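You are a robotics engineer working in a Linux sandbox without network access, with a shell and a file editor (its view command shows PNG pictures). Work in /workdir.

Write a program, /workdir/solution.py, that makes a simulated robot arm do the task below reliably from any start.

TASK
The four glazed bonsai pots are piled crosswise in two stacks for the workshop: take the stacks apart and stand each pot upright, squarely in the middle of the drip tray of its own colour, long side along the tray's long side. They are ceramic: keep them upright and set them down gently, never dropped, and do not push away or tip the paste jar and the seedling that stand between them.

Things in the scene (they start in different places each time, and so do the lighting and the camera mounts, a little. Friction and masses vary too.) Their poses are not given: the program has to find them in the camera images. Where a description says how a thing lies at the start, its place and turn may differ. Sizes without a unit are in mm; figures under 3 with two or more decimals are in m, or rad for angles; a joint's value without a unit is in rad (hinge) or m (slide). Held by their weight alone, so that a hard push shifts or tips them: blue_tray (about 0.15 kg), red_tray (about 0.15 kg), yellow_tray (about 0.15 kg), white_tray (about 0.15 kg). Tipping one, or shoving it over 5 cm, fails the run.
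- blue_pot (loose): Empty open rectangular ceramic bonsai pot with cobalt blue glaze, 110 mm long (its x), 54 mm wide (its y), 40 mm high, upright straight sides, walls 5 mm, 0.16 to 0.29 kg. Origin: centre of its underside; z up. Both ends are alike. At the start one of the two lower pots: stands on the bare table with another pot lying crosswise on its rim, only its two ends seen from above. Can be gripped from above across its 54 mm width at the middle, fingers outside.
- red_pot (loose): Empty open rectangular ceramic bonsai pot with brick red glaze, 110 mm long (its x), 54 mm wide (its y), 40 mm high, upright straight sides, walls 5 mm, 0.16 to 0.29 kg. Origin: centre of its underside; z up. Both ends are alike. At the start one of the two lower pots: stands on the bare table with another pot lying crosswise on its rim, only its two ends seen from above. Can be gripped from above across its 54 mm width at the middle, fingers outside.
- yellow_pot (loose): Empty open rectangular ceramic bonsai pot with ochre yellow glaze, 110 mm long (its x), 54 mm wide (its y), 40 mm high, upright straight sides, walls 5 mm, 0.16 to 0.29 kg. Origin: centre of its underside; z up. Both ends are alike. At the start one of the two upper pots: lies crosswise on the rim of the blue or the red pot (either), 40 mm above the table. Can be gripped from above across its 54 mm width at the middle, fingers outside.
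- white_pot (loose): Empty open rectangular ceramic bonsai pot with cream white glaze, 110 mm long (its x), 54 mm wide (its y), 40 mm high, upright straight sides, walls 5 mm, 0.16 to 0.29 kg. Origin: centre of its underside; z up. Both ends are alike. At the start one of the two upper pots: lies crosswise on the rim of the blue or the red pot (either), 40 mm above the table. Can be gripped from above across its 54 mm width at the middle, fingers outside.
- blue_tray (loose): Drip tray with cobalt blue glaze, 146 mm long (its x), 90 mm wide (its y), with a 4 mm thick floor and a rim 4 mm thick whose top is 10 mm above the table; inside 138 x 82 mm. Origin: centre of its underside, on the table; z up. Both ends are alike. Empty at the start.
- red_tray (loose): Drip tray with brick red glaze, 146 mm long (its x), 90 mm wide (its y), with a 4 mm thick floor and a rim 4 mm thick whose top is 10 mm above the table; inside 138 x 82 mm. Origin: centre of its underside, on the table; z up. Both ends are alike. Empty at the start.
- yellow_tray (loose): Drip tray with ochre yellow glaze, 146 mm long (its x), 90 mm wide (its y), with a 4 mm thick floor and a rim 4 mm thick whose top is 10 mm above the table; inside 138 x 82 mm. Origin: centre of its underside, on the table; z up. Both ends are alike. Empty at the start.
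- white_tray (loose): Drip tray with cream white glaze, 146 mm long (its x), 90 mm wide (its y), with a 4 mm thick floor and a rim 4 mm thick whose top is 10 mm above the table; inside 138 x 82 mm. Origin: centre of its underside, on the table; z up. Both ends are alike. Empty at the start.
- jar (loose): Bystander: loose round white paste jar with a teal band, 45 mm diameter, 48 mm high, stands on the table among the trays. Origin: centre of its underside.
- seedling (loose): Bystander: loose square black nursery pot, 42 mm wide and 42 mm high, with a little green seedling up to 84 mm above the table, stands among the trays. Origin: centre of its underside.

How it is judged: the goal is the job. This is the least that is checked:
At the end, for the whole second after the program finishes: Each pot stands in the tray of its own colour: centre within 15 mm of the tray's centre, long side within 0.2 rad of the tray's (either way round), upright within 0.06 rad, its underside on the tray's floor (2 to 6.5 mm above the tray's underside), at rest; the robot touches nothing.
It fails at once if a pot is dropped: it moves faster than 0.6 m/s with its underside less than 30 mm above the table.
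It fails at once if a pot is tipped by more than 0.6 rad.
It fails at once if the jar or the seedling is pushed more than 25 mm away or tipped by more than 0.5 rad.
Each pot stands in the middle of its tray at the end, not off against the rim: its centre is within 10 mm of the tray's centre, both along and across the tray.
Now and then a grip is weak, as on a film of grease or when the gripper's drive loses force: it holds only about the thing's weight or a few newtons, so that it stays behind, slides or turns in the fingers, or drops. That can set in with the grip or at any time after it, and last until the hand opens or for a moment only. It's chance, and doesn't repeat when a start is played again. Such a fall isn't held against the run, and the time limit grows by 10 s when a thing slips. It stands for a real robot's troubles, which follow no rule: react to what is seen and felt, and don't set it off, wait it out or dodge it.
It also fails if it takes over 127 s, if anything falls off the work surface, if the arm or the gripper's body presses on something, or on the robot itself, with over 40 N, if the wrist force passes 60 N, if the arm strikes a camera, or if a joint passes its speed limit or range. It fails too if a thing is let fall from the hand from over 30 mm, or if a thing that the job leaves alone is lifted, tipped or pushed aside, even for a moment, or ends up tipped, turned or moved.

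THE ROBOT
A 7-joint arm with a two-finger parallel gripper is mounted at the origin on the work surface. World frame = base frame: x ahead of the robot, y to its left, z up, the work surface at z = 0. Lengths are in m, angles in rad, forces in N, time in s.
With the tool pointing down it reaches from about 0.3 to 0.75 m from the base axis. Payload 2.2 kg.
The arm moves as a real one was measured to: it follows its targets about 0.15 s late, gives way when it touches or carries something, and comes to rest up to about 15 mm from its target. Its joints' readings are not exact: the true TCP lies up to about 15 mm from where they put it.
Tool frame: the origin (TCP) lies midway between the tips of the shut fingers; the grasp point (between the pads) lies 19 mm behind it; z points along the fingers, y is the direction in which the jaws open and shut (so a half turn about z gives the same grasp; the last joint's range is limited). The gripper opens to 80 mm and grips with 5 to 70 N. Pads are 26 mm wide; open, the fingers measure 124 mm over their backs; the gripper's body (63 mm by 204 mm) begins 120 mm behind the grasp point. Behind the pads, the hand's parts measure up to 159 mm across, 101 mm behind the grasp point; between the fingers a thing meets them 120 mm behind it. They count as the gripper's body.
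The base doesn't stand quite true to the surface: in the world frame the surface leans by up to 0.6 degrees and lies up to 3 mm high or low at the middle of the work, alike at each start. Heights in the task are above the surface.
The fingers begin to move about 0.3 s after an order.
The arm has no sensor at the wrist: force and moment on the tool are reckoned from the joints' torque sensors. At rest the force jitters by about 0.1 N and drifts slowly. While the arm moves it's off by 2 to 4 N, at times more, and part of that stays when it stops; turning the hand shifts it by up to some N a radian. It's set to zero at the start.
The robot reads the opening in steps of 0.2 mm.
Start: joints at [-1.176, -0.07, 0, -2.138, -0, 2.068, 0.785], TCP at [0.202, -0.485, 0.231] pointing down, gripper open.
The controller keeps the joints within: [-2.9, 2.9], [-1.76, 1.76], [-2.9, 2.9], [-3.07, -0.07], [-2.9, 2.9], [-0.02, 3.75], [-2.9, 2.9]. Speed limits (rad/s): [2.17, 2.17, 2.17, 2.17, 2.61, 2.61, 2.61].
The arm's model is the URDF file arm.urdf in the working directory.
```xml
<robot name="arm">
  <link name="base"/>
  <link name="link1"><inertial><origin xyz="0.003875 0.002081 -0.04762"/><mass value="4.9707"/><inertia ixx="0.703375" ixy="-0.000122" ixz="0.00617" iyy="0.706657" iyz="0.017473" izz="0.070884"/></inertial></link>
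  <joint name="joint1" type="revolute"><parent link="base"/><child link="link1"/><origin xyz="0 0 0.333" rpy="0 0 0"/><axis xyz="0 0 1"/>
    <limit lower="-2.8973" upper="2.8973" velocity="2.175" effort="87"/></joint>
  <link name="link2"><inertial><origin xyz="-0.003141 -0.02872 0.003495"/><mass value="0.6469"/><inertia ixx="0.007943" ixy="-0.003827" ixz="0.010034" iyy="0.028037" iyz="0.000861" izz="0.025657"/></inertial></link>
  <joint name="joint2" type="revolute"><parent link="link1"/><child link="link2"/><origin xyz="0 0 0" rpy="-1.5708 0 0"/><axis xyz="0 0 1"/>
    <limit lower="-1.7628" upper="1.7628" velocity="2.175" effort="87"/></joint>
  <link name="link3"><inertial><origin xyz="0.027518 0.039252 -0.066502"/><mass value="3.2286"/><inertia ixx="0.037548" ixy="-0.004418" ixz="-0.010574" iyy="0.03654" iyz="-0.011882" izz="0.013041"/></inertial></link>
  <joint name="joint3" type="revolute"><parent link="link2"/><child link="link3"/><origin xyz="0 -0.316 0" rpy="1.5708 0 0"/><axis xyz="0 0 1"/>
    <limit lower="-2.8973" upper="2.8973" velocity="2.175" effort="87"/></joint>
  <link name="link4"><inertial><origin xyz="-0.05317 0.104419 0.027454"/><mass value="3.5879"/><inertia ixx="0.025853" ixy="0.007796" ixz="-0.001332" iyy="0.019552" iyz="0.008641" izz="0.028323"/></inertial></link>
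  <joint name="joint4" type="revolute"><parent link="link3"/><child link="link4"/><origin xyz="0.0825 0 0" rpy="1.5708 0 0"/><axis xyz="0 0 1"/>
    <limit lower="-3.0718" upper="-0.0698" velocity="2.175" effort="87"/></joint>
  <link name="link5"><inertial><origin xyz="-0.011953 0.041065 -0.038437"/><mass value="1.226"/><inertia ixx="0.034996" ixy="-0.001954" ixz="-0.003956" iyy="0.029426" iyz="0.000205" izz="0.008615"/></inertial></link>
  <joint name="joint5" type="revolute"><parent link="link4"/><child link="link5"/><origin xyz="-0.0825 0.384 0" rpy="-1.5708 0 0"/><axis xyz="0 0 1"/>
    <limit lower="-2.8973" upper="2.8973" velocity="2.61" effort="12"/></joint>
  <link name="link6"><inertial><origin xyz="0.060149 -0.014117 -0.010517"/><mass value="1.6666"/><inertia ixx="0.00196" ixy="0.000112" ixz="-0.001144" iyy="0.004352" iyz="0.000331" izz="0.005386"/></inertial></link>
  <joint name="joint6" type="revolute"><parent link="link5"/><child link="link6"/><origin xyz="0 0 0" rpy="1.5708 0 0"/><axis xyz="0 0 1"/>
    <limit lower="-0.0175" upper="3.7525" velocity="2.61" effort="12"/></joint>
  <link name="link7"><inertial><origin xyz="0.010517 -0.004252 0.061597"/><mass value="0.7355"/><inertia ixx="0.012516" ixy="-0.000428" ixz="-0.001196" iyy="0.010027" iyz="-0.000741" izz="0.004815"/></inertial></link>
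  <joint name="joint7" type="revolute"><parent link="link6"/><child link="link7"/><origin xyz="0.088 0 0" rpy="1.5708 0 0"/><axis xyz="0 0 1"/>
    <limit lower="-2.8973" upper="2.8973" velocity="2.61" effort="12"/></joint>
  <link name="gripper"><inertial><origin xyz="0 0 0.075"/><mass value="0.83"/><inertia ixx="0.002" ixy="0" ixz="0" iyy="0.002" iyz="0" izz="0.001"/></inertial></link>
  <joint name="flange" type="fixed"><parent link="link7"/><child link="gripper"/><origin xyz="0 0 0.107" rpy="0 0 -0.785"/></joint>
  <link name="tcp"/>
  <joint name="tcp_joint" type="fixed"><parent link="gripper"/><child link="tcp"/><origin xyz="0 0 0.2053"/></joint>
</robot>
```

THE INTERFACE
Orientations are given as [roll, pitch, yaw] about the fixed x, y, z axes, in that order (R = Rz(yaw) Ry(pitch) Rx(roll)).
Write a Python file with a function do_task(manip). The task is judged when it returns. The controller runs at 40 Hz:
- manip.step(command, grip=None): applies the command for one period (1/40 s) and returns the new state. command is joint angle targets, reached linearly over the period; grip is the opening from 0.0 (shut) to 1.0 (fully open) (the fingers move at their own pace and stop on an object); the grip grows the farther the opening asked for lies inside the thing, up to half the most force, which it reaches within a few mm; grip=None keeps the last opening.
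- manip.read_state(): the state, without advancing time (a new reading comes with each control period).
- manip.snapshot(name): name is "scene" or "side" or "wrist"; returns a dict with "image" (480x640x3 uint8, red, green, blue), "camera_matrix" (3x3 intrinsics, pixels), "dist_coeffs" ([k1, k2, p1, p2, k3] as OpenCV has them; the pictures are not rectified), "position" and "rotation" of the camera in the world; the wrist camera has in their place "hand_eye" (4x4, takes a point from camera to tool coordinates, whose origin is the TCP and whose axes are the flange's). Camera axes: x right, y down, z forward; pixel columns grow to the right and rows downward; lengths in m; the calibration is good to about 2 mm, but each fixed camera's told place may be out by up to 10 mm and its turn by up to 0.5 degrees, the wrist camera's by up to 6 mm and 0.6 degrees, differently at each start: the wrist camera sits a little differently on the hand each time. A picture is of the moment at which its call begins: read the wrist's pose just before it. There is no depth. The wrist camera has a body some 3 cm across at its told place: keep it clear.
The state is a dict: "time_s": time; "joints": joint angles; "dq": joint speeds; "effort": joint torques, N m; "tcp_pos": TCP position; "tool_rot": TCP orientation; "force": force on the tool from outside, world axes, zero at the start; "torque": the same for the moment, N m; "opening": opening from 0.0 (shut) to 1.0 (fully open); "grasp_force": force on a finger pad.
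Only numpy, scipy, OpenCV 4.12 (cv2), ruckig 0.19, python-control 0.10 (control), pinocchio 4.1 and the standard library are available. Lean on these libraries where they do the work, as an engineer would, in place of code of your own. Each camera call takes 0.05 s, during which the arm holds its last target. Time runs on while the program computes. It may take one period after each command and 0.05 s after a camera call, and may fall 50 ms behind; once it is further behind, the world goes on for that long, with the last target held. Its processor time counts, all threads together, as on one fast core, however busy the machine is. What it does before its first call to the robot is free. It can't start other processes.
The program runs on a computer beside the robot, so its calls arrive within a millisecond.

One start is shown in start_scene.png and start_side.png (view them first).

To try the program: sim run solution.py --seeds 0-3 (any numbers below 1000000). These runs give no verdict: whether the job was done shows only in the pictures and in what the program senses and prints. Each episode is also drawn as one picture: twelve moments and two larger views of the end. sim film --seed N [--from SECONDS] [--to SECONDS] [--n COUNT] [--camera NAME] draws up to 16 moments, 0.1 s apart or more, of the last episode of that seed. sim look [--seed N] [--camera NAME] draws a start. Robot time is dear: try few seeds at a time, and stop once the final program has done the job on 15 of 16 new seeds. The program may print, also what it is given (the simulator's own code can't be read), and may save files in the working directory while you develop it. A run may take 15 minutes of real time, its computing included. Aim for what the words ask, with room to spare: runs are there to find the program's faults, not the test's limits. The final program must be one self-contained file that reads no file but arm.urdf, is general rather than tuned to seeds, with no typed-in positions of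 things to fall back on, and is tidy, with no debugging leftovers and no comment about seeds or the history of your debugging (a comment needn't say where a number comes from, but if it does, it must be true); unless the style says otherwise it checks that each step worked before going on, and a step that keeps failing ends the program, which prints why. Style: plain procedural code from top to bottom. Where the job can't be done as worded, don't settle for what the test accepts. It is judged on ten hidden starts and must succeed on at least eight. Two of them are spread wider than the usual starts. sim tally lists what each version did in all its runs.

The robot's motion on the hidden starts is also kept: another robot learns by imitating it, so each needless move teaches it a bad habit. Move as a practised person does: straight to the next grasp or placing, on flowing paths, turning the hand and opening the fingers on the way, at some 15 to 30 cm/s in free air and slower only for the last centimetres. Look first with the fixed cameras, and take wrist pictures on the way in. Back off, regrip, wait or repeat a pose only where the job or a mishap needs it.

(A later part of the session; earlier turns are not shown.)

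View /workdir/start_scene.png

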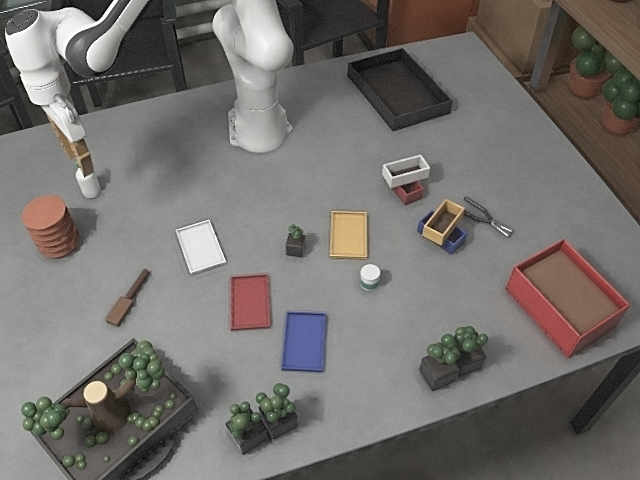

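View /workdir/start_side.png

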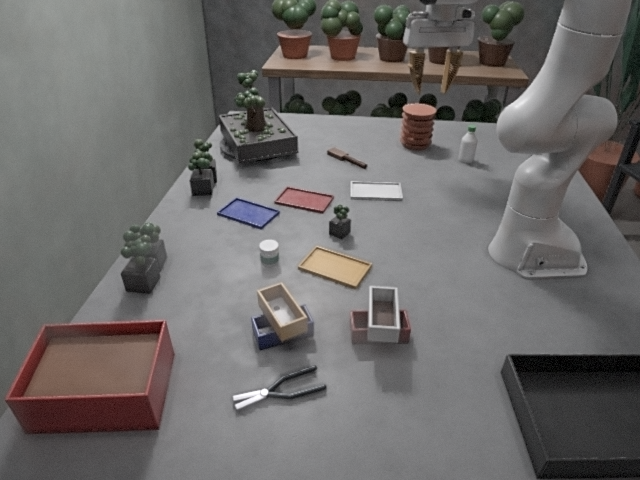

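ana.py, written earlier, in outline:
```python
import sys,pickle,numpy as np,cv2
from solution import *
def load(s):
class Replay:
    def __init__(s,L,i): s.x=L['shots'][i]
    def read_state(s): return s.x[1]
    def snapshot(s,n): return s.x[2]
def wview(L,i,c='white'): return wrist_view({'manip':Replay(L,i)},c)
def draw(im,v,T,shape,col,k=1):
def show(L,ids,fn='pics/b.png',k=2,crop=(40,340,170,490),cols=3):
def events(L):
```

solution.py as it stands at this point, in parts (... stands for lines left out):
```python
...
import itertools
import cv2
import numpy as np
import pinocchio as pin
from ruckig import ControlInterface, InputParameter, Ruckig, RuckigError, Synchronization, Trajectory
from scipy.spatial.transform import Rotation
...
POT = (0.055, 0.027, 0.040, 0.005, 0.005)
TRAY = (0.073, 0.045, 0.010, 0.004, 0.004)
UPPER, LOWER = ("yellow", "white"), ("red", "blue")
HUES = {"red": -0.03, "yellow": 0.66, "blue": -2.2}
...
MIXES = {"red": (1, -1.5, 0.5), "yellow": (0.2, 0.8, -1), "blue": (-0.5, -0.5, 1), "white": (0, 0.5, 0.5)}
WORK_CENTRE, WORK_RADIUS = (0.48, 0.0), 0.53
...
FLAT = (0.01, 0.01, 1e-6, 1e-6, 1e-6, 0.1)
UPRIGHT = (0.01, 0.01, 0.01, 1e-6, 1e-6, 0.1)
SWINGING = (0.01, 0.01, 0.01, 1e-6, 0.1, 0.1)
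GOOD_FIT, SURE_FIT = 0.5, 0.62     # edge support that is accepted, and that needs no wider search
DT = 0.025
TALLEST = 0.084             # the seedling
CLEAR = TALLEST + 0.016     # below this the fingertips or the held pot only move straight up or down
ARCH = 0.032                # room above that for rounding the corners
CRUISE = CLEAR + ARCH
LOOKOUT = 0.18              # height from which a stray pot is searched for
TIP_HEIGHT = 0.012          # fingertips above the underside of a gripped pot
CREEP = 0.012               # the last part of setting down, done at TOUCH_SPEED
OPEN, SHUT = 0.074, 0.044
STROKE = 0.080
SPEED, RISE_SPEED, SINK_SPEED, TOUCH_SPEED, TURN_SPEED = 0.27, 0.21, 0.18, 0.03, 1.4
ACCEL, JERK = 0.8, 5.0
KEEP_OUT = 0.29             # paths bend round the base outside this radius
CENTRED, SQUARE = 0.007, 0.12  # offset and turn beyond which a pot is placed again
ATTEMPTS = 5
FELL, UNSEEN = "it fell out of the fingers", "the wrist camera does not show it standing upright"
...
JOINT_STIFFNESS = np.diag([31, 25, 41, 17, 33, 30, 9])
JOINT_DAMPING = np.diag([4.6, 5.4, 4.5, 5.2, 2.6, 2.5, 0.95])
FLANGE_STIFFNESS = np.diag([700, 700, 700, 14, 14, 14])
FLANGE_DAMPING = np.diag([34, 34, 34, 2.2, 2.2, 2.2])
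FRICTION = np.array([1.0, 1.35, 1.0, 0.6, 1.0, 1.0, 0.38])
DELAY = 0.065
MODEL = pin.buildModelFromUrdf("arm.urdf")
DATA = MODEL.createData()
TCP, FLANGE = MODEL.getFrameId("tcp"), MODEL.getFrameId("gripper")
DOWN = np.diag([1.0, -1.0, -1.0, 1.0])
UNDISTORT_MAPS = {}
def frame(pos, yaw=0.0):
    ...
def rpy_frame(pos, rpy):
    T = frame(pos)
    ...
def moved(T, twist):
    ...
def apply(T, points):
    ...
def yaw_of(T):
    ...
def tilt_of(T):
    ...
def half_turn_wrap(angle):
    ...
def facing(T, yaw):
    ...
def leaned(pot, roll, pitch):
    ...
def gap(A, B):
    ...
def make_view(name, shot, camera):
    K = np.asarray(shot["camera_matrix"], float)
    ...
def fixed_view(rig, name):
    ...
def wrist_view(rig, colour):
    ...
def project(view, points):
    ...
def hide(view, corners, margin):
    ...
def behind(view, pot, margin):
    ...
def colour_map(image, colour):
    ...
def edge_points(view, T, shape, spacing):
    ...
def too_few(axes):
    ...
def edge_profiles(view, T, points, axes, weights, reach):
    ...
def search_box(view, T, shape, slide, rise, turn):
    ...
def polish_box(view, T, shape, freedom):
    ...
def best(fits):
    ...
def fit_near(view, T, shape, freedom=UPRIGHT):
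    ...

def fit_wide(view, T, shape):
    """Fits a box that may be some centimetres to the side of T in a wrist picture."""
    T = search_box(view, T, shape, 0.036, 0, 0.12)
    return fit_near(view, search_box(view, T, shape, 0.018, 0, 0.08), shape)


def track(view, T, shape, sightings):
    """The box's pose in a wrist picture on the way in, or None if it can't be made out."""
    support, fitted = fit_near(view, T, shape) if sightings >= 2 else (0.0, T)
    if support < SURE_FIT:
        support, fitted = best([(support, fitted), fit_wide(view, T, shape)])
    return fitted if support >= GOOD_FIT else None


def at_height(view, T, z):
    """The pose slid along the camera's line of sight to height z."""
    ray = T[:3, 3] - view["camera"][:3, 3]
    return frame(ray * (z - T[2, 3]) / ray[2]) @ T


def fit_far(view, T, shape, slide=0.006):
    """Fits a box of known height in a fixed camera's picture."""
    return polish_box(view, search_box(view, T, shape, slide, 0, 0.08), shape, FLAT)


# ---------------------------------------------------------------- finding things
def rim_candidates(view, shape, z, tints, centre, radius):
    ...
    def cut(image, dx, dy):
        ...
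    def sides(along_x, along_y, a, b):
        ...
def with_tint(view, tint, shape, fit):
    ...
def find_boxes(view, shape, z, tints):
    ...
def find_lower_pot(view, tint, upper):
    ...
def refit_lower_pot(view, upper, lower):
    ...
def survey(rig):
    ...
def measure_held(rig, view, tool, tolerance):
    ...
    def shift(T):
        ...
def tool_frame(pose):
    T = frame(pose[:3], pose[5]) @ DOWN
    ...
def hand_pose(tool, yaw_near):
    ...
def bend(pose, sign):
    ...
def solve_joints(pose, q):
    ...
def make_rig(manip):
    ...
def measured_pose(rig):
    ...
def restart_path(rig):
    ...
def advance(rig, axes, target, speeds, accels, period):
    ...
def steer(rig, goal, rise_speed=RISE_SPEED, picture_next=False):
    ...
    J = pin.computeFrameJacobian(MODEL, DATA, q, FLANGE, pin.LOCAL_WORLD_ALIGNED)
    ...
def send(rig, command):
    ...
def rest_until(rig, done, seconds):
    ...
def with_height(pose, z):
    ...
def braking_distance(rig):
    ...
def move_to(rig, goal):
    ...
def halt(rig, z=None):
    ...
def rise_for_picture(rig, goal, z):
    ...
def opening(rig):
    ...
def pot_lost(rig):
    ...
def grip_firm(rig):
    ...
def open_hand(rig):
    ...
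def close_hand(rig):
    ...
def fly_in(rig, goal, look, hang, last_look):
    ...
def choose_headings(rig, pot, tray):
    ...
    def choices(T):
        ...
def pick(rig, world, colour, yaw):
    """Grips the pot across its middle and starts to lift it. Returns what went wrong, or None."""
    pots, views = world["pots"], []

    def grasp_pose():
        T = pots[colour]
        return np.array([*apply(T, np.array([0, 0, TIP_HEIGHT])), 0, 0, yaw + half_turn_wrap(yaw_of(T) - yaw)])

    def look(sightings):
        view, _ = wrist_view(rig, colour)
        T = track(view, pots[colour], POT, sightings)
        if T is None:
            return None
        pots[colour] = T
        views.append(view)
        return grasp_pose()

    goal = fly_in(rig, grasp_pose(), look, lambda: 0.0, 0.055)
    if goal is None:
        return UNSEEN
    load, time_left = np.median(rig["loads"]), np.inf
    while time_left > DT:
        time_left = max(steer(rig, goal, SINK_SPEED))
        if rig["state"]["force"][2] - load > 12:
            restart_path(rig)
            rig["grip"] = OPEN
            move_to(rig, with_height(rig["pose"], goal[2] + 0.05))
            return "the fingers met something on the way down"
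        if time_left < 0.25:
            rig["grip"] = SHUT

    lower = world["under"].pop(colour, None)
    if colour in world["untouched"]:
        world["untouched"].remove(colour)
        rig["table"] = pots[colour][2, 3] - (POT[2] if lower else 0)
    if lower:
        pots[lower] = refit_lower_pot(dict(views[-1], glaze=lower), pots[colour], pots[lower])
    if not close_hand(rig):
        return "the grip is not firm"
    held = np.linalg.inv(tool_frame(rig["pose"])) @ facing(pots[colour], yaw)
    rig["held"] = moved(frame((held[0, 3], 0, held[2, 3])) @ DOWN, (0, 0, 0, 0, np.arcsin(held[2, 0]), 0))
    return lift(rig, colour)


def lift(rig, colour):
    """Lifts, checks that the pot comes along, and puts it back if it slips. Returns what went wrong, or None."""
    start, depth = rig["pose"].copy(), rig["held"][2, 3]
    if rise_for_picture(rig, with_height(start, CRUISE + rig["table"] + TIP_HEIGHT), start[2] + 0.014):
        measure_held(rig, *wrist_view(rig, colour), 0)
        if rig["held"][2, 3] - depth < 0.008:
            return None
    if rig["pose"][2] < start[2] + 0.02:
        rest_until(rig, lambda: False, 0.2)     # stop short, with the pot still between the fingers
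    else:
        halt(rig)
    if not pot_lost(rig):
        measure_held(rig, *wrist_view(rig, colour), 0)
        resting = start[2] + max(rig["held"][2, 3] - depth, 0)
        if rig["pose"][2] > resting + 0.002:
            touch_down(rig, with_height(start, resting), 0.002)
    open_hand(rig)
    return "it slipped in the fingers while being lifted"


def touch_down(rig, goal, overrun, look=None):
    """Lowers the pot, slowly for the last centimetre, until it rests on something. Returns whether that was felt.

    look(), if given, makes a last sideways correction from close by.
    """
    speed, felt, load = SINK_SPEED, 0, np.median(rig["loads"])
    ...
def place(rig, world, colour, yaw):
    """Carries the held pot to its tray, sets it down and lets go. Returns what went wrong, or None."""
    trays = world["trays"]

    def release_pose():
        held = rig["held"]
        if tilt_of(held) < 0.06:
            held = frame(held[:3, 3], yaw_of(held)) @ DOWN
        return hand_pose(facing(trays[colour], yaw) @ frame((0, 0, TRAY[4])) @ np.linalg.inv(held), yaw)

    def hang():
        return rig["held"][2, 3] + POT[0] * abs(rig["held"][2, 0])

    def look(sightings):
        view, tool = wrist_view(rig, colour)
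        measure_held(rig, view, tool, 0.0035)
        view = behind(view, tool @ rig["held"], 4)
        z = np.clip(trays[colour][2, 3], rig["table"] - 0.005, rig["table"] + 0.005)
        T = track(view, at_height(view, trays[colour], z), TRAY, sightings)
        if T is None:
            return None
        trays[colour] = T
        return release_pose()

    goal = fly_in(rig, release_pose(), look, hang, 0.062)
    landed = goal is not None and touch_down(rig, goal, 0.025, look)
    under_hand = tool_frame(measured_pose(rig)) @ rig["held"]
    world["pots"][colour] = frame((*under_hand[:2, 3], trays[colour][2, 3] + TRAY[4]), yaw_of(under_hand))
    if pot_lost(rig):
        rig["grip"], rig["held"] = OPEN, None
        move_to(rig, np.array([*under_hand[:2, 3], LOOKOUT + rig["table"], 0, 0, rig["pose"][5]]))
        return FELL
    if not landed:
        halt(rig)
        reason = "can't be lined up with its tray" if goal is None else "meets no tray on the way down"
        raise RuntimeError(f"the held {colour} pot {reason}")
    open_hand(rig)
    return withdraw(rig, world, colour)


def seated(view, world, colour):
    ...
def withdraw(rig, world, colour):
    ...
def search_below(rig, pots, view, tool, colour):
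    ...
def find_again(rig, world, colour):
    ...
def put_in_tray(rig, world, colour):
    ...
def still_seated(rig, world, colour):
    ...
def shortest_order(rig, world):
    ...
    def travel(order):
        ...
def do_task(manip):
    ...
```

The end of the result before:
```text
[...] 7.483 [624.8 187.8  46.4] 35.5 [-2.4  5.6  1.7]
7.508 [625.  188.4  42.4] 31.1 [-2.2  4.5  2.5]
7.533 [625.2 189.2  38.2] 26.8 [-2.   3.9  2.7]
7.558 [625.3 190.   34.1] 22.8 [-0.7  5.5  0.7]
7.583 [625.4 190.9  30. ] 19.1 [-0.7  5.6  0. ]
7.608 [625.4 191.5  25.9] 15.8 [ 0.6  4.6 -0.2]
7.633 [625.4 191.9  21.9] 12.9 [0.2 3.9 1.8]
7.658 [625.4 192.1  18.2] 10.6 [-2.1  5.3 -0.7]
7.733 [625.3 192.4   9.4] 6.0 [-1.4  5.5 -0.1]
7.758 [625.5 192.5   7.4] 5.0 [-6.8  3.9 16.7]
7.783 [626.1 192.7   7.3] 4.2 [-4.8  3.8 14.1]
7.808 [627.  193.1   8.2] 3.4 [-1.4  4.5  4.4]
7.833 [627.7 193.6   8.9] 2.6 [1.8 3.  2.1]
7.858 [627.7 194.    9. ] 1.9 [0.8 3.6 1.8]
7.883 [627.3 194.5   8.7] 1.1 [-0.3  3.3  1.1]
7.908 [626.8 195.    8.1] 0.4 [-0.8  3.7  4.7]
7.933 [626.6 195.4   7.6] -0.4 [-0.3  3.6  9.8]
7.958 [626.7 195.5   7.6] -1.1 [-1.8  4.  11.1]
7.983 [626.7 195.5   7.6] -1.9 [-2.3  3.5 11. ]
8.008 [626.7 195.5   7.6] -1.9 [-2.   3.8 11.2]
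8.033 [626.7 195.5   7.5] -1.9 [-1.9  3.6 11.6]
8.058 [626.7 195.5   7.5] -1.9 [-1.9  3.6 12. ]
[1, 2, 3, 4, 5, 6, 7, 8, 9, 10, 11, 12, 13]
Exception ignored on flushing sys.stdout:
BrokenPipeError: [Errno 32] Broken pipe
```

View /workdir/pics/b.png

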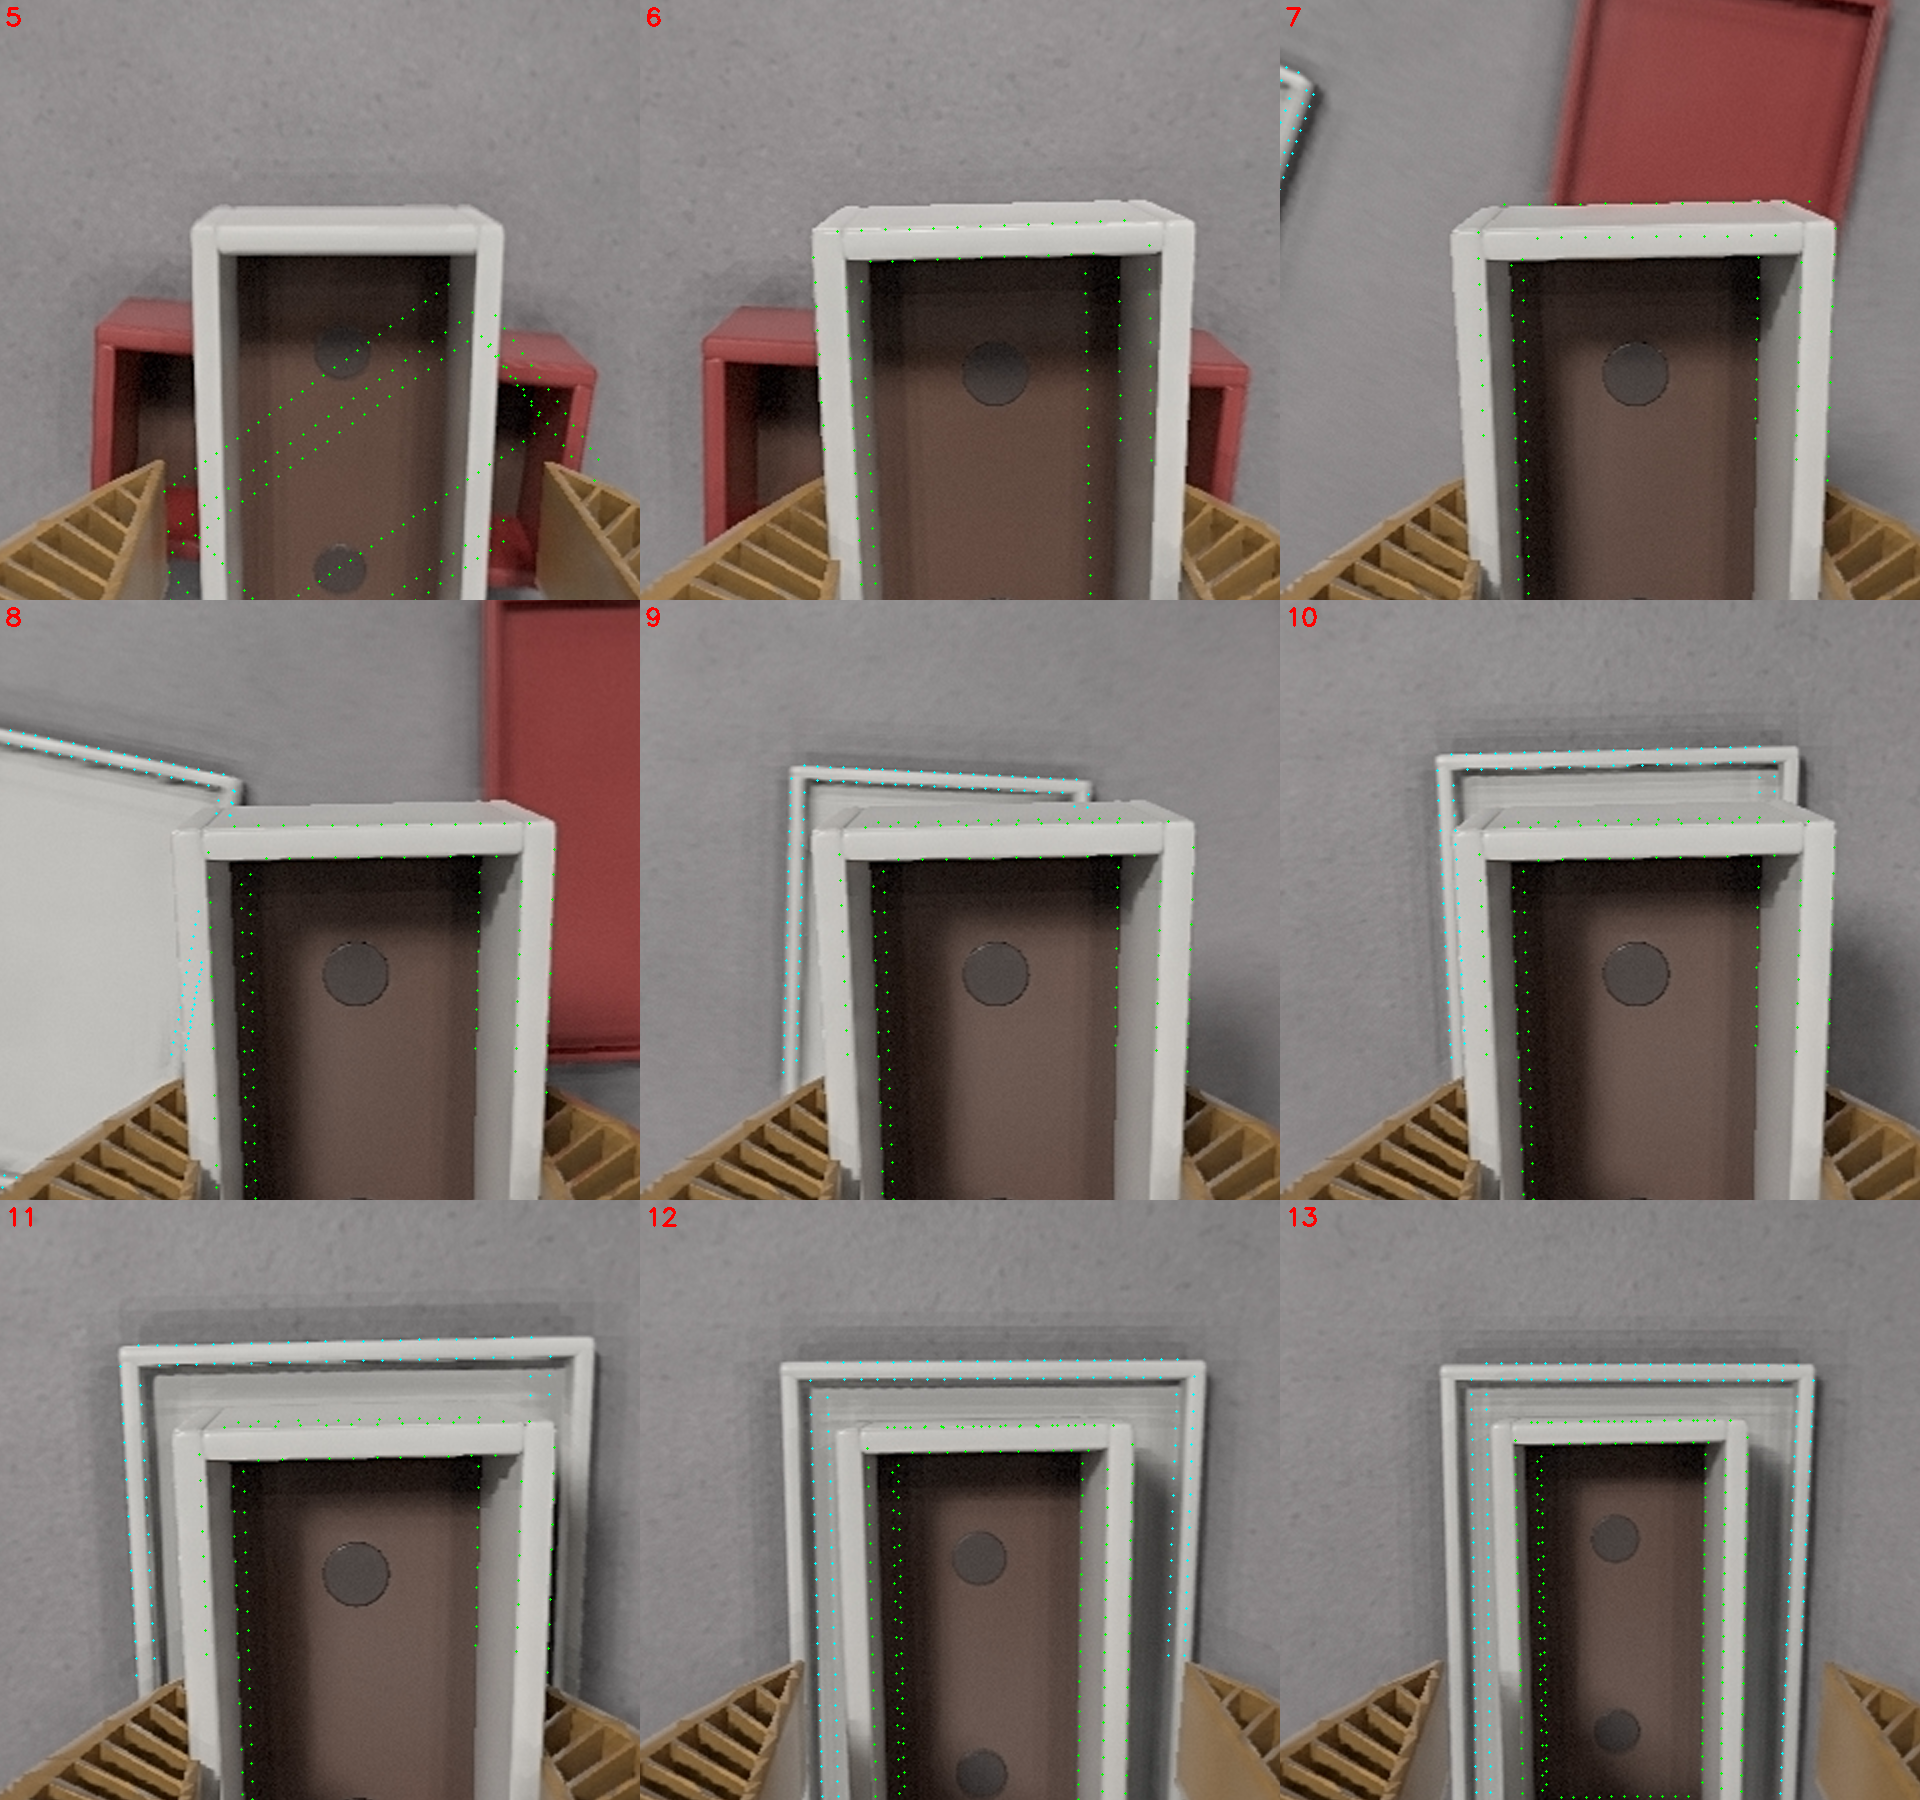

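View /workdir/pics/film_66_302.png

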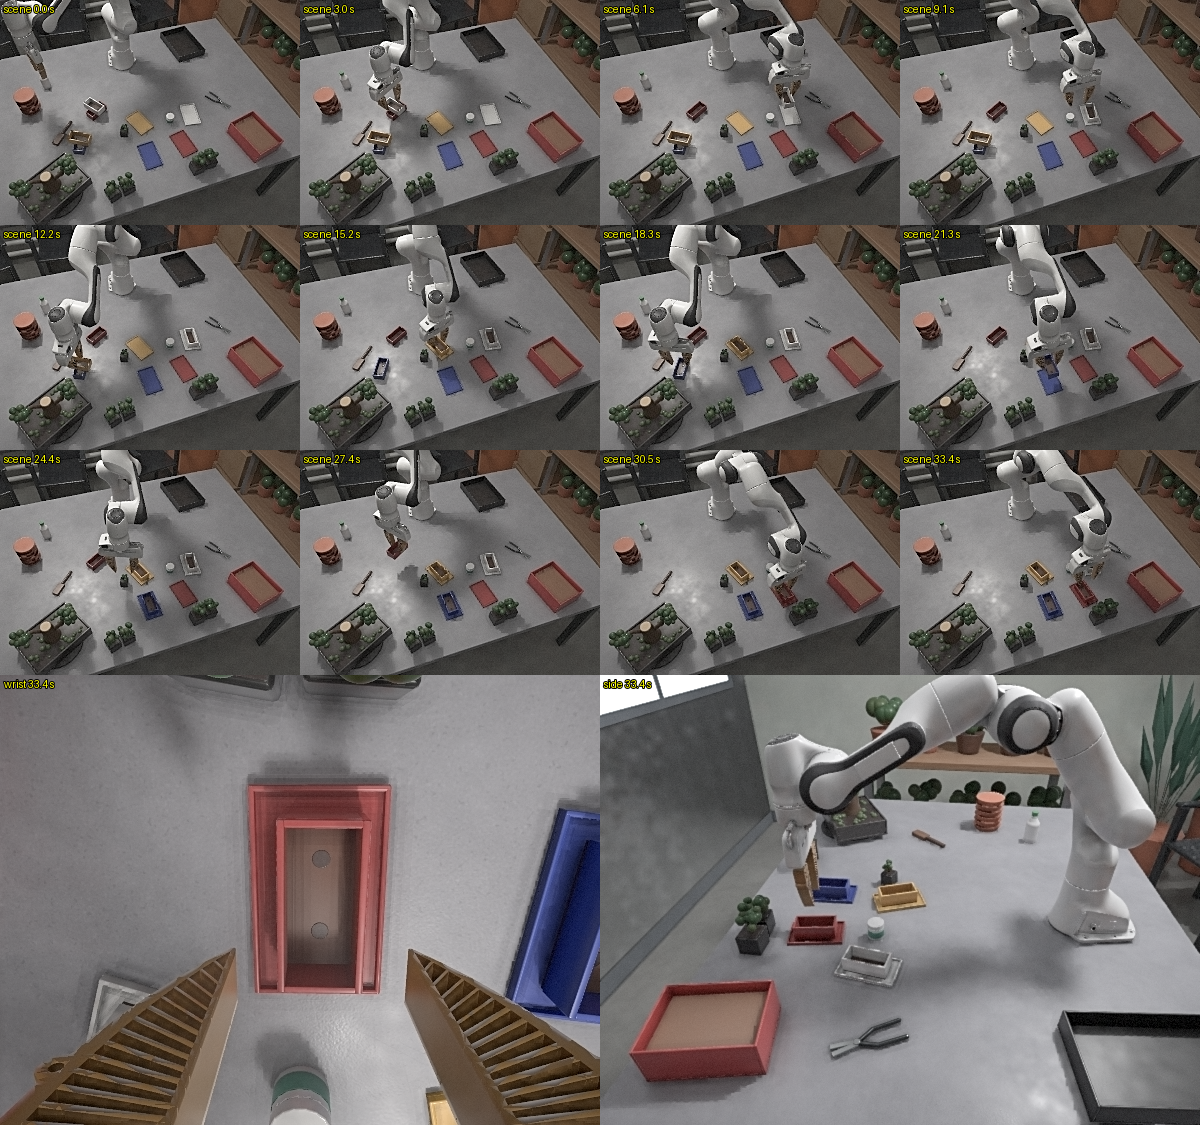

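```bash
cd /workdir && cat > t8.py <<'E'
from ana import *
L=load(303)
T0=L['survey'][0]['white']
for i in range(1,6):
    v,tool=wview(L,i,'white')
    print(i,'cam',v['camera'][:3,3]*1e3)
    for z in (.02,.03,.035,.04,.045,.05):
        s,T=fit_wide(v,at_height(v,frame((.6965,-.209,.036),1.17),z),POT); print('   ',z,round(s,2),T[:3,3]*1e3)
for i in (6,9,11):
    v,tool=wview(L,i,'white')
    for d in (0.0,.004,.008,.012):
      for x in (0,.005):
        s,T=fit_near(v,tool@frame((x,0,d))@DOWN,POT,SWINGING); H=np.linalg.inv(tool)@T; print(i,d,round(s,2),H[:3,3]*1e3,np.degrees([H[2,0]]))
show(L,[1,2,3,4,10,12],crop=(0,480,100,580),k=1)
E
python t8.py; sed -n 320,394p solution.py
```

View /workdir/pics/b.png

```text
1 cam [ 623.3 -237.   317.6]
    0.02 0.78 [ 701.1 -202.9   10.6]
    0.03 0.78 [ 700.6 -202.8   13.6]
    0.035 0.78 [ 700.3 -202.7   16.3]
    0.04 0.79 [ 699.9 -202.6   19.2]
    0.045 0.76 [ 699.5 -202.6   24.1]
    0.05 0.8 [ 699.4 -202.5   24.8]
2 cam [ 675.  -181.7  317.1]
    0.02 0.44 [ 696.6 -210.8   12.8]
    0.03 0.71 [ 699.3 -202.9   42.7]
    0.035 0.7 [ 699.4 -202.7   43. ]
    0.04 0.71 [ 699.4 -202.8   43. ]
    0.045 0.7 [ 699.4 -202.7   43.2]
    0.05 0.71 [ 699.3 -202.8   42.9]
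3 cam [ 717.6 -138.1  312.7]
    0.02 0.53 [ 700.  -205.    38.8]
    0.03 0.74 [ 700.1 -203.7   41.4]
    0.035 0.73 [ 700.1 -203.7   41.5]
    0.04 0.74 [ 700.1 -203.7   41.4]
    0.045 0.73 [ 700.1 -203.6   41.5]
    0.05 0.74 [ 700.1 -203.7   41.4]
4 cam [ 722.6 -126.   268.8]
    0.02 0.56 [ 698.4 -210.1   30.5]
    0.03 0.75 [ 699.6 -202.5   41.2]
    0.035 0.77 [ 699.6 -202.5   41.2]
    0.04 0.76 [ 699.6 -202.5   41.2]
    0.045 0.73 [ 699.6 -202.5   41.2]
    0.05 0.75 [ 699.6 -202.5   41.2]
5 cam [ 720.  -130.9  254.3]
    0.02 0.47 [ 694.  -211.3   28. ]
    0.03 0.76 [ 699.  -203.1   41.9]
    0.035 0.79 [ 699.1 -202.8   42.1]
    0.04 0.78 [ 699.2 -202.7   42.1]
    0.045 0.79 [ 699.2 -202.8   42.1]
    0.05 0.79 [ 699.2 -202.8   42. ]
6 0.0 0.6 [ 9.5  2.8 -3.6] [1.]
6 0.0 0.78 [ 9.6  2.8 -3.6] [1.2]
6 0.004 0.78 [ 9.7  2.8 -3.7] [1.3]
6 0.004 0.78 [ 9.6  2.8 -3.7] [1.2]
6 0.008 0.43 [2.9 5.2 5.4] [0.5]
6 0.008 0.36 [ 8.1  6.9 13.3] [0.4]
6 0.012 0.36 [ 8.2  6.8 12.6] [0.5]
6 0.012 0.35 [ 8.   7.5 15.7] [0.2]
9 0.0 0.54 [10.5  3.4 -5.7] [0.5]
9 0.0 0.54 [10.4  3.4 -5.5] [0.7]
9 0.004 0.47 [11.4  3.1 -1.5] [-1.2]
9 0.004 0.38 [8.3 6.  9.6] [0.7]
9 0.008 0.44 [8.6 5.2 6.5] [0.9]
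9 0.008 0.43 [8.6 5.2 6.3] [0.9]
9 0.012 0.43 [8.6 5.2 6.3] [0.9]
9 0.012 0.43 [8.6 5.2 6.3] [0.9]
11 0.0 0.43 [2.5 5.4 6.1] [0.8]
11 0.0 0.58 [ 9.4  3.3 -2.8] [1.4]
11 0.004 0.44 [10.6  3.2 -2. ] [-0.1]
11 0.004 0.46 [10.6  3.2 -2. ] [-0.2]
11 0.008 0.4 [8.5 5.3 6.2] [1.]
11 0.008 0.4 [8.5 5.3 6.2] [1.]
11 0.012 0.4 [8.5 5.3 6.2] [1.]
11 0.012 0.4 [8.6 5.3 6.2] [0.9]
    a, b = (shape[0] - shape[3] / 2) / cell, (shape[1] - shape[3] / 2) / cell
    grid = np.array([[cell, 0, -n * cell], [0, cell, -n * cell], [0, 0, shape[2]], [0, 0, 1]])
    size, flags = (2 * n + 1, 2 * n + 1), cv2.INTER_LINEAR | cv2.WARP_INVERSE_MAP
    windows = (round(a) | 1, 1), (1, round(b) | 1)
    shade = np.log(view["image"] + 40)

    def cut(image, dx, dy):
        return image[border + round(dy):round(dy) - border, border + round(dx):round(dx) - border]

    def sides(along_x, along_y, a, b):
        return ([(cut(along_x, -a / 2, y) + cut(along_x, a / 2, y)) / 2 for y in (-b, b)]
                + [(cut(along_y, x, -b / 2) + cut(along_y, x, b / 2)) / 2 for x in (-a, a)])

    peaks = {colour: [] for colour in tints}
    for yaw in np.arange(0, np.pi, np.pi / 30):
        plane = frame((*centre, z), yaw)
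        H = view["P"] @ plane @ grid
        flat = cv2.warpPerspective(shade, H, size, flags=flags, borderMode=cv2.BORDER_REPLICATE)
        edges = []
        for order, window, thickness in zip(((0, 1), (1, 0)), windows, ((3, 1), (1, 3))):
            slope = cv2.Sobel(cv2.blur(flat, window), -1, *order, ksize=1)
            power = cv2.dilate(cv2.transform(slope * slope, np.ones((1, 3))), np.ones(thickness, np.uint8))
            edges.append(power / (power + 0.25 ** 2))
        outline = np.sqrt(np.sqrt(np.prod(sides(*edges, a, b), axis=0)))
        for colour, tint in tints.items():
            flat = cv2.warpPerspective(tint, H, size, flags=flags)
            runs = [cv2.blur(flat, window) for window in windows]
            score = outline * (sum(sides(*runs, a, b)) - 0.5 * sum(sides(*runs, a + 3, b + 3)))
            for _ in range(2):
                _, peak, _, at = cv2.minMaxLoc(score)
                peaks[colour].append((peak, plane @ frame((*(np.add(at, border - n) * cell), 0))))
                cv2.circle(score, at, 4, 0, -1)
    return {colour: [T for _, T in sorted(found, key=lambda p: -p[0])[:8]] for colour, found in peaks.items()}


def with_tint(view, tint, shape, fit):
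    """Weighs a fit by how much of its visible rim has the right colour."""
    support, T = fit
    points, _, _ = edge_points(view, T, shape, 0.008)
    px = np.round(project(view, apply(T, points[points[:, 2] == shape[2]]))).astype(int)
    if len(px) == 0:
        return 0.0, T
    around = [tint[px[:, 1] + dy, px[:, 0] + dx] for dx, dy in itertools.product((-1, 0, 1), repeat=2)]
    return support * float(np.max(around, axis=0).mean()), T


def find_boxes(view, shape, z, tints):
    """The best-matching box of each colour that stands at height z anywhere in the work area."""
    candidates = rim_candidates(view, shape, z, tints, WORK_CENTRE, WORK_RADIUS)
    return {colour: best(with_tint(view, tint, shape, fit_far(view, T, shape)) for T in candidates[colour])
            for colour, tint in tints.items()}


def find_lower_pot(view, tint, upper):
    """The pot that lies crosswise under an upper one."""
    view = behind(view, upper, 1)
    starts = (frame((*upper[:2, 3], 0), yaw_of(upper) + np.pi / 2 + turn) for turn in np.linspace(-0.48, 0.48, 9))
    return best(with_tint(view, tint, POT, fit_far(view, T, POT, 0.018)) for T in starts)


def refit_lower_pot(view, upper, lower):
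    """Measures a lower pot from its two ends in a wrist picture of the stack."""
    view = behind(view, upper, 3)
    centre = upper[:3, 3] - (0, 0, POT[2])
    starts = (frame(centre, yaw_of(upper) + np.pi / 2 + turn) for turn in np.linspace(-0.56, 0.56, 7))
    support, T = best(fit_near(view, search_box(view, T, POT, 0.018, 0, 0.1), POT) for T in starts)
    return T if support >= GOOD_FIT else lower


def survey(rig):
    """Finds pots and trays with the scene camera. Returns the world as it stands at the start."""
    view = fixed_view(rig, "scene")
    tints = {colour: colour_map(view["image"], colour) for colour in UPPER + LOWER}
    trays = find_boxes(view, TRAY, 0.0, tints)
    pots = find_boxes(view, POT, POT[2], {colour: tints[colour] for colour in UPPER})
```

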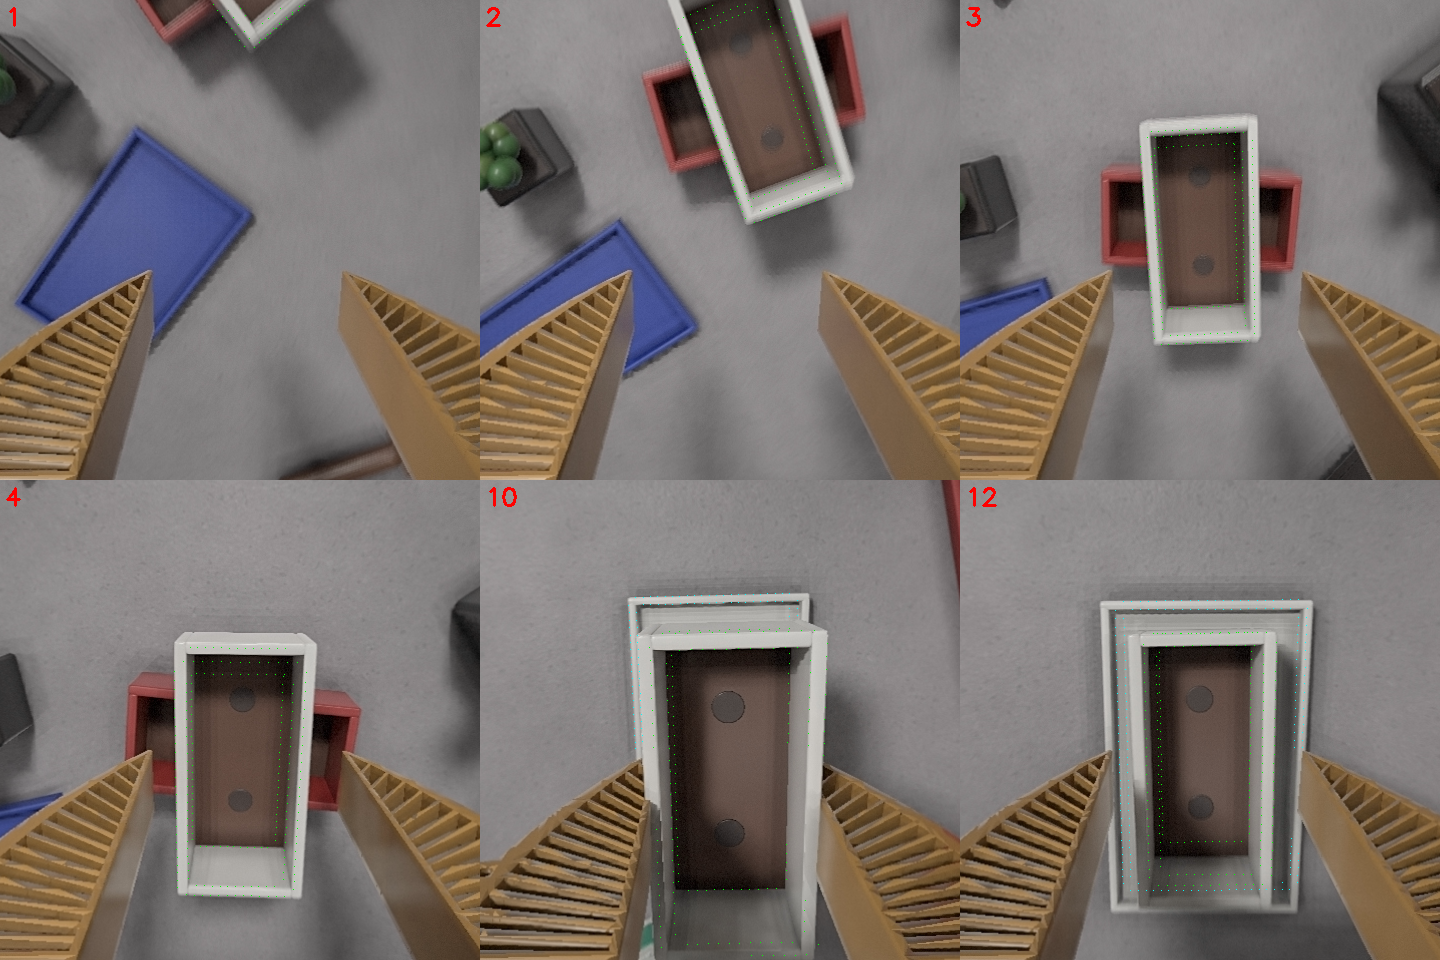

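```bash
cd /workdir && cp solution.py old2.py && python - <<'E'
s=open('solution.py').read()
def rep(a,b):
    global s
    assert s.count(a)==1,a
    s=s.replace(a,b)
a=s.index('def at_height'); b=s.index('def fit_far'); ah=s[a:b]; s=s[:a]+s[b:]
rep('''def track(view, T, shape, sightings):
    """The box's pose in a wrist picture on the way in, or None if it can't be made out."""
''',ah+'''def track(view, T, shape, z, sightings):
    """The box's pose in a wrist picture on the way in, or None if it can't be made out.

    The search starts near the expected height z, since an earlier picture of just a corner tells nothing of height.
    """
    T = at_height(view, T, np.clip(T[2, 3], z - 0.005, z + 0.005))
''')
rep('''    pots, views = world["pots"], []
''','''    pots, views = world["pots"], []
    expected_z = pots[colour][2, 3]
''')
rep("track(view, pots[colour], POT, sightings)","track(view, pots[colour], POT, expected_z, sightings)")
rep('''        z = np.clip(trays[colour][2, 3], rig["table"] - 0.005, rig["table"] + 0.005)
        T = track(view, at_height(view, trays[colour], z), TRAY, sightings)
''','''        T = track(view, trays[colour], TRAY, rig["table"], sightings)
''')
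rep('''    landed = goal is not None and touch_down(rig, goal, 0.025, look)
''','''    doubt = max(rig["table"] - 0.003 - trays[colour][2, 3], 0)     # slow down earlier if the tray seems oddly low
    landed = goal is not None and touch_down(rig, with_height(goal, goal[2] + doubt), 0.025 + doubt, look)
''')
open('solution.py','w').write(s)
E
cat > t9.py <<'E'
from ana import *
for s in sys.argv[1:]:
    L=load(s); ev=L['ev']; out=[]; table=0
    for k,e in enumerate(ev):
        if e[0]=='pick':
            col=e[2][0]; f=[]
            for g in ev[k+1:]:
                if not g[0].startswith('fit'): break
                f.append(g)
            ids=sorted({g[2] for g in f}); w=[g for g in f if g[0]=='fit_wide']
            if not w: continue
            T=w[0][3]; z=T[2,3]; n=0; zs=[]
            for i in ids:
                v,_=wview(L,i,col); r=track(v,T,POT,z,n)
                if r is not None: T=r; n+=1; zs.append(round(T[2,3]*1e3))
            t0=min(g[1] for g in f if g[2]==ids[-1]); old=max((g[5] for g in f if g[2]==ids[-1] and g[1]==t0),key=lambda r:r[0])
            table=T[2,3]-(.04 if T[2,3]>.02 else 0)
            out.append(f"{col[0]} z0 {z*1e3:.0f} {zs} s{fit_near(v,T,POT)[0]:.2f} d{np.linalg.norm(T[:3,3]-old[1][:3,3])*1e3:.1f}")
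        if e[0]=='touch_down' and ev[k-1][0].startswith('fit') and not ev[k-1][4]: out[-1]+=f" tray{(ev[k-1][5][1][2,3]-table)*1e3:+.0f}"
    print(s,' | '.join(out))
E
python t9.py 100 101 102 103 200 201 202 203 204 205 206 207 212 300 301 302 303
```

```text
100 y z0 40 [43, 55, 41] s0.74 d2.0 | y z0 41 [41, 40] s0.81 d0.0 tray+2 | r z0 -1 [1, 4, 0, -2] s0.86 d0.0 tray+5 | w z0 40 [39, 42, 39] s0.79 d0.0 tray-3 | b z0 -2 [-6, -5, -4, -3] s0.87 d0.1 tray+3
101 y z0 40 [33, 39, 41, 41] s0.98 d0.0 tray+1 | w z0 40 [39, 43, 44, 44] s0.93 d0.0 | w z0 43 [43, 43] s0.94 d0.0 tray+1 | r z0 4 [7, 2, 4, 4] s0.98 d0.0 tray-1 | b z0 1 [3, 0, 1, 1] s1.02 d0.0 tray-3
102 w z0 40 [28, 31, 31, 31] s0.91 d0.1 tray+2 | r z0 -9 [-18, -12, -10, -10, -10] s0.92 d0.0 tray+8 | y z0 40 [39, 39, 36] s0.98 d0.0 tray-1 | b z0 -4 [-1, -2, -6, -5] s1.04 d0.0 tray+0
103 y z0 40 [32, 36, 38, 38] s0.94 d0.0 tray+4 | r z0 -2 [-3, -3, -3, -3] s0.85 d0.0 tray+3 | w z0 40 [37, 39, 41] s0.84 d0.0 tray-2 | b z0 0 [-1, -2, -1, 0] s0.94 d0.0 tray-2
200 w z0 40 [41, 44, 37] s0.81 d0.0 tray-1 | y z0 40 [38, 37, 39] s0.91 d0.0 tray-2 | r z0 -3 [-4, -2, -3, -3] s0.94 d0.1 tray+1 | b z0 -3 [-10, -6, -6] s0.92 d0.1 tray+5
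201 w z0 40 [30, 36, 36, 37] s0.81 d0.0 tray+1 | y z0 40 [45, 42, 41] s0.95 d0.0 tray-6 | b z0 -4 [-6, -3, -5, -5] s1.01 d0.0 tray+0 | r z0 1 [-4, -3, -3, -3] s0.93 d0.0 tray+2
202 y z0 40 [30, 33, 35, 36] s1.00 d0.0 tray+3 | w z0 40 [39, 39, 37] s1.00 d0.0 tray+3 | b z0 -3 [-22, -3, -2, -2] s0.97 d0.0 tray+1 | r z0 -4 [-23, -3, -4, -4] s0.85 d0.0 tray+2
203 w z0 40 [30, 31, 32, 32] s0.90 d0.0 tray+2 | b z0 -9 [-9, -10, -10, -11] s0.97 d0.0 tray+3 | y z0 40 [29, 34, 35] s0.93 d0.0 tray-1 | r z0 -5 [-21, -3, -7, -8] s0.90 d0.0 tray+5
204 w z0 40 [35, 36, 37, 37] s0.95 d0.0 | w z0 37 [37, 37] s0.88 d0.0 tray+2 | y z0 40 [35, 38, 37] s1.02 d0.0 tray+2 | r z0 -3 [-2, -1, -3, -3] s0.86 d0.0 tray+5 | b z0 -3 [-4, -2, -3, -2, -2] s0.93 d0.0 tray-0
205 y z0 40 [36, 40, 41] s0.95 d0.0 tray+6 | w z0 40 [39, 42, 41, 40] s0.87 d0.0 tray+2 | r z0 1 [3, 1, 0, 0] s0.92 d0.0 tray-0 | b z0 1 [-7, 2, 1, 1] s0.97 d0.0 tray+3
206 w z0 40 [34, 36, 36, 36] s0.86 d0.0 tray-2 | r z0 -4 [-3, -2, -6, -6] s0.86 d0.0 tray+2 | y z0 40 [43, 43, 42] s0.86 d0.2 tray-5 | b z0 -1 [-1, -1, -3, -3] s0.93 d0.0 tray+3
207 y z0 40 [34, 38, 38, 39] s1.01 d0.0 tray-0 | r z0 -1 [-6, -2, -1, -1] s0.91 d0.0 tray+3 | w z0 40 [42, 42, 42] s0.98 d0.0 tray-6 | b z0 2 [2, 0, -1, -1] s1.00 d0.0 tray+2
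212 y z0 40 [43, 42, 44] s0.79 d0.0 tray-3 | w z0 40 [38, 42, 42, 41] s0.86 d0.0 tray-1 | b z0 -0 [-3, 3, 0, -1] s0.93 d0.0 tray-1 | r z0 2 [6, 3, 4, 2, 2] s0.84 d0.0 tray-5
300 y z0 40 [30, 36, 39, 39] s0.89 d0.0 tray+4 | w z0 40 [36, 39, 39] s0.89 d0.0 tray-1 | b z0 -1 [-8, -3, -1, -2] s0.96 d0.0 tray+4 | r z0 -1 [-7, -1, -1, 0] s0.80 d0.0 tray-0
301 w z0 40 [35, 36, 37] s0.86 d0.0 tray+5 | r z0 -4 [-7, -6, -5, -5] s0.78 d0.0 tray+3 | y z0 40 [38, 39, 39] s0.83 d0.0 tray-2 | b z0 -1 [-4, -4, -4, -3] s0.88 d0.0 tray+1
302 w z0 40 [33, 36, 37] s0.84 d0.0 tray+5 | y z0 40 [43, 41, 40] s0.92 d0.0 tray-1 | b z0 -1 [2, 1, -1, -1] s0.91 d0.0 tray+3 | r z0 -3 [-7, -4, -4, -5] s0.89 d0.1 tray+8
303 w z0 40 [20, 43, 42, 41, 42] s0.80 d13.0 tray-18 | y z0 40 [37, 39, 39] s0.88 d0.0 tray-2 | b z0 -3 [-4, -3, -4, -4] s0.97 d0.1 tray+2 | r z0 -18 [-12, -1, -1, -2] s0.93 d0.1 | r z0 -1 [-1, -1] s0.86 d0.0 tray+3
```

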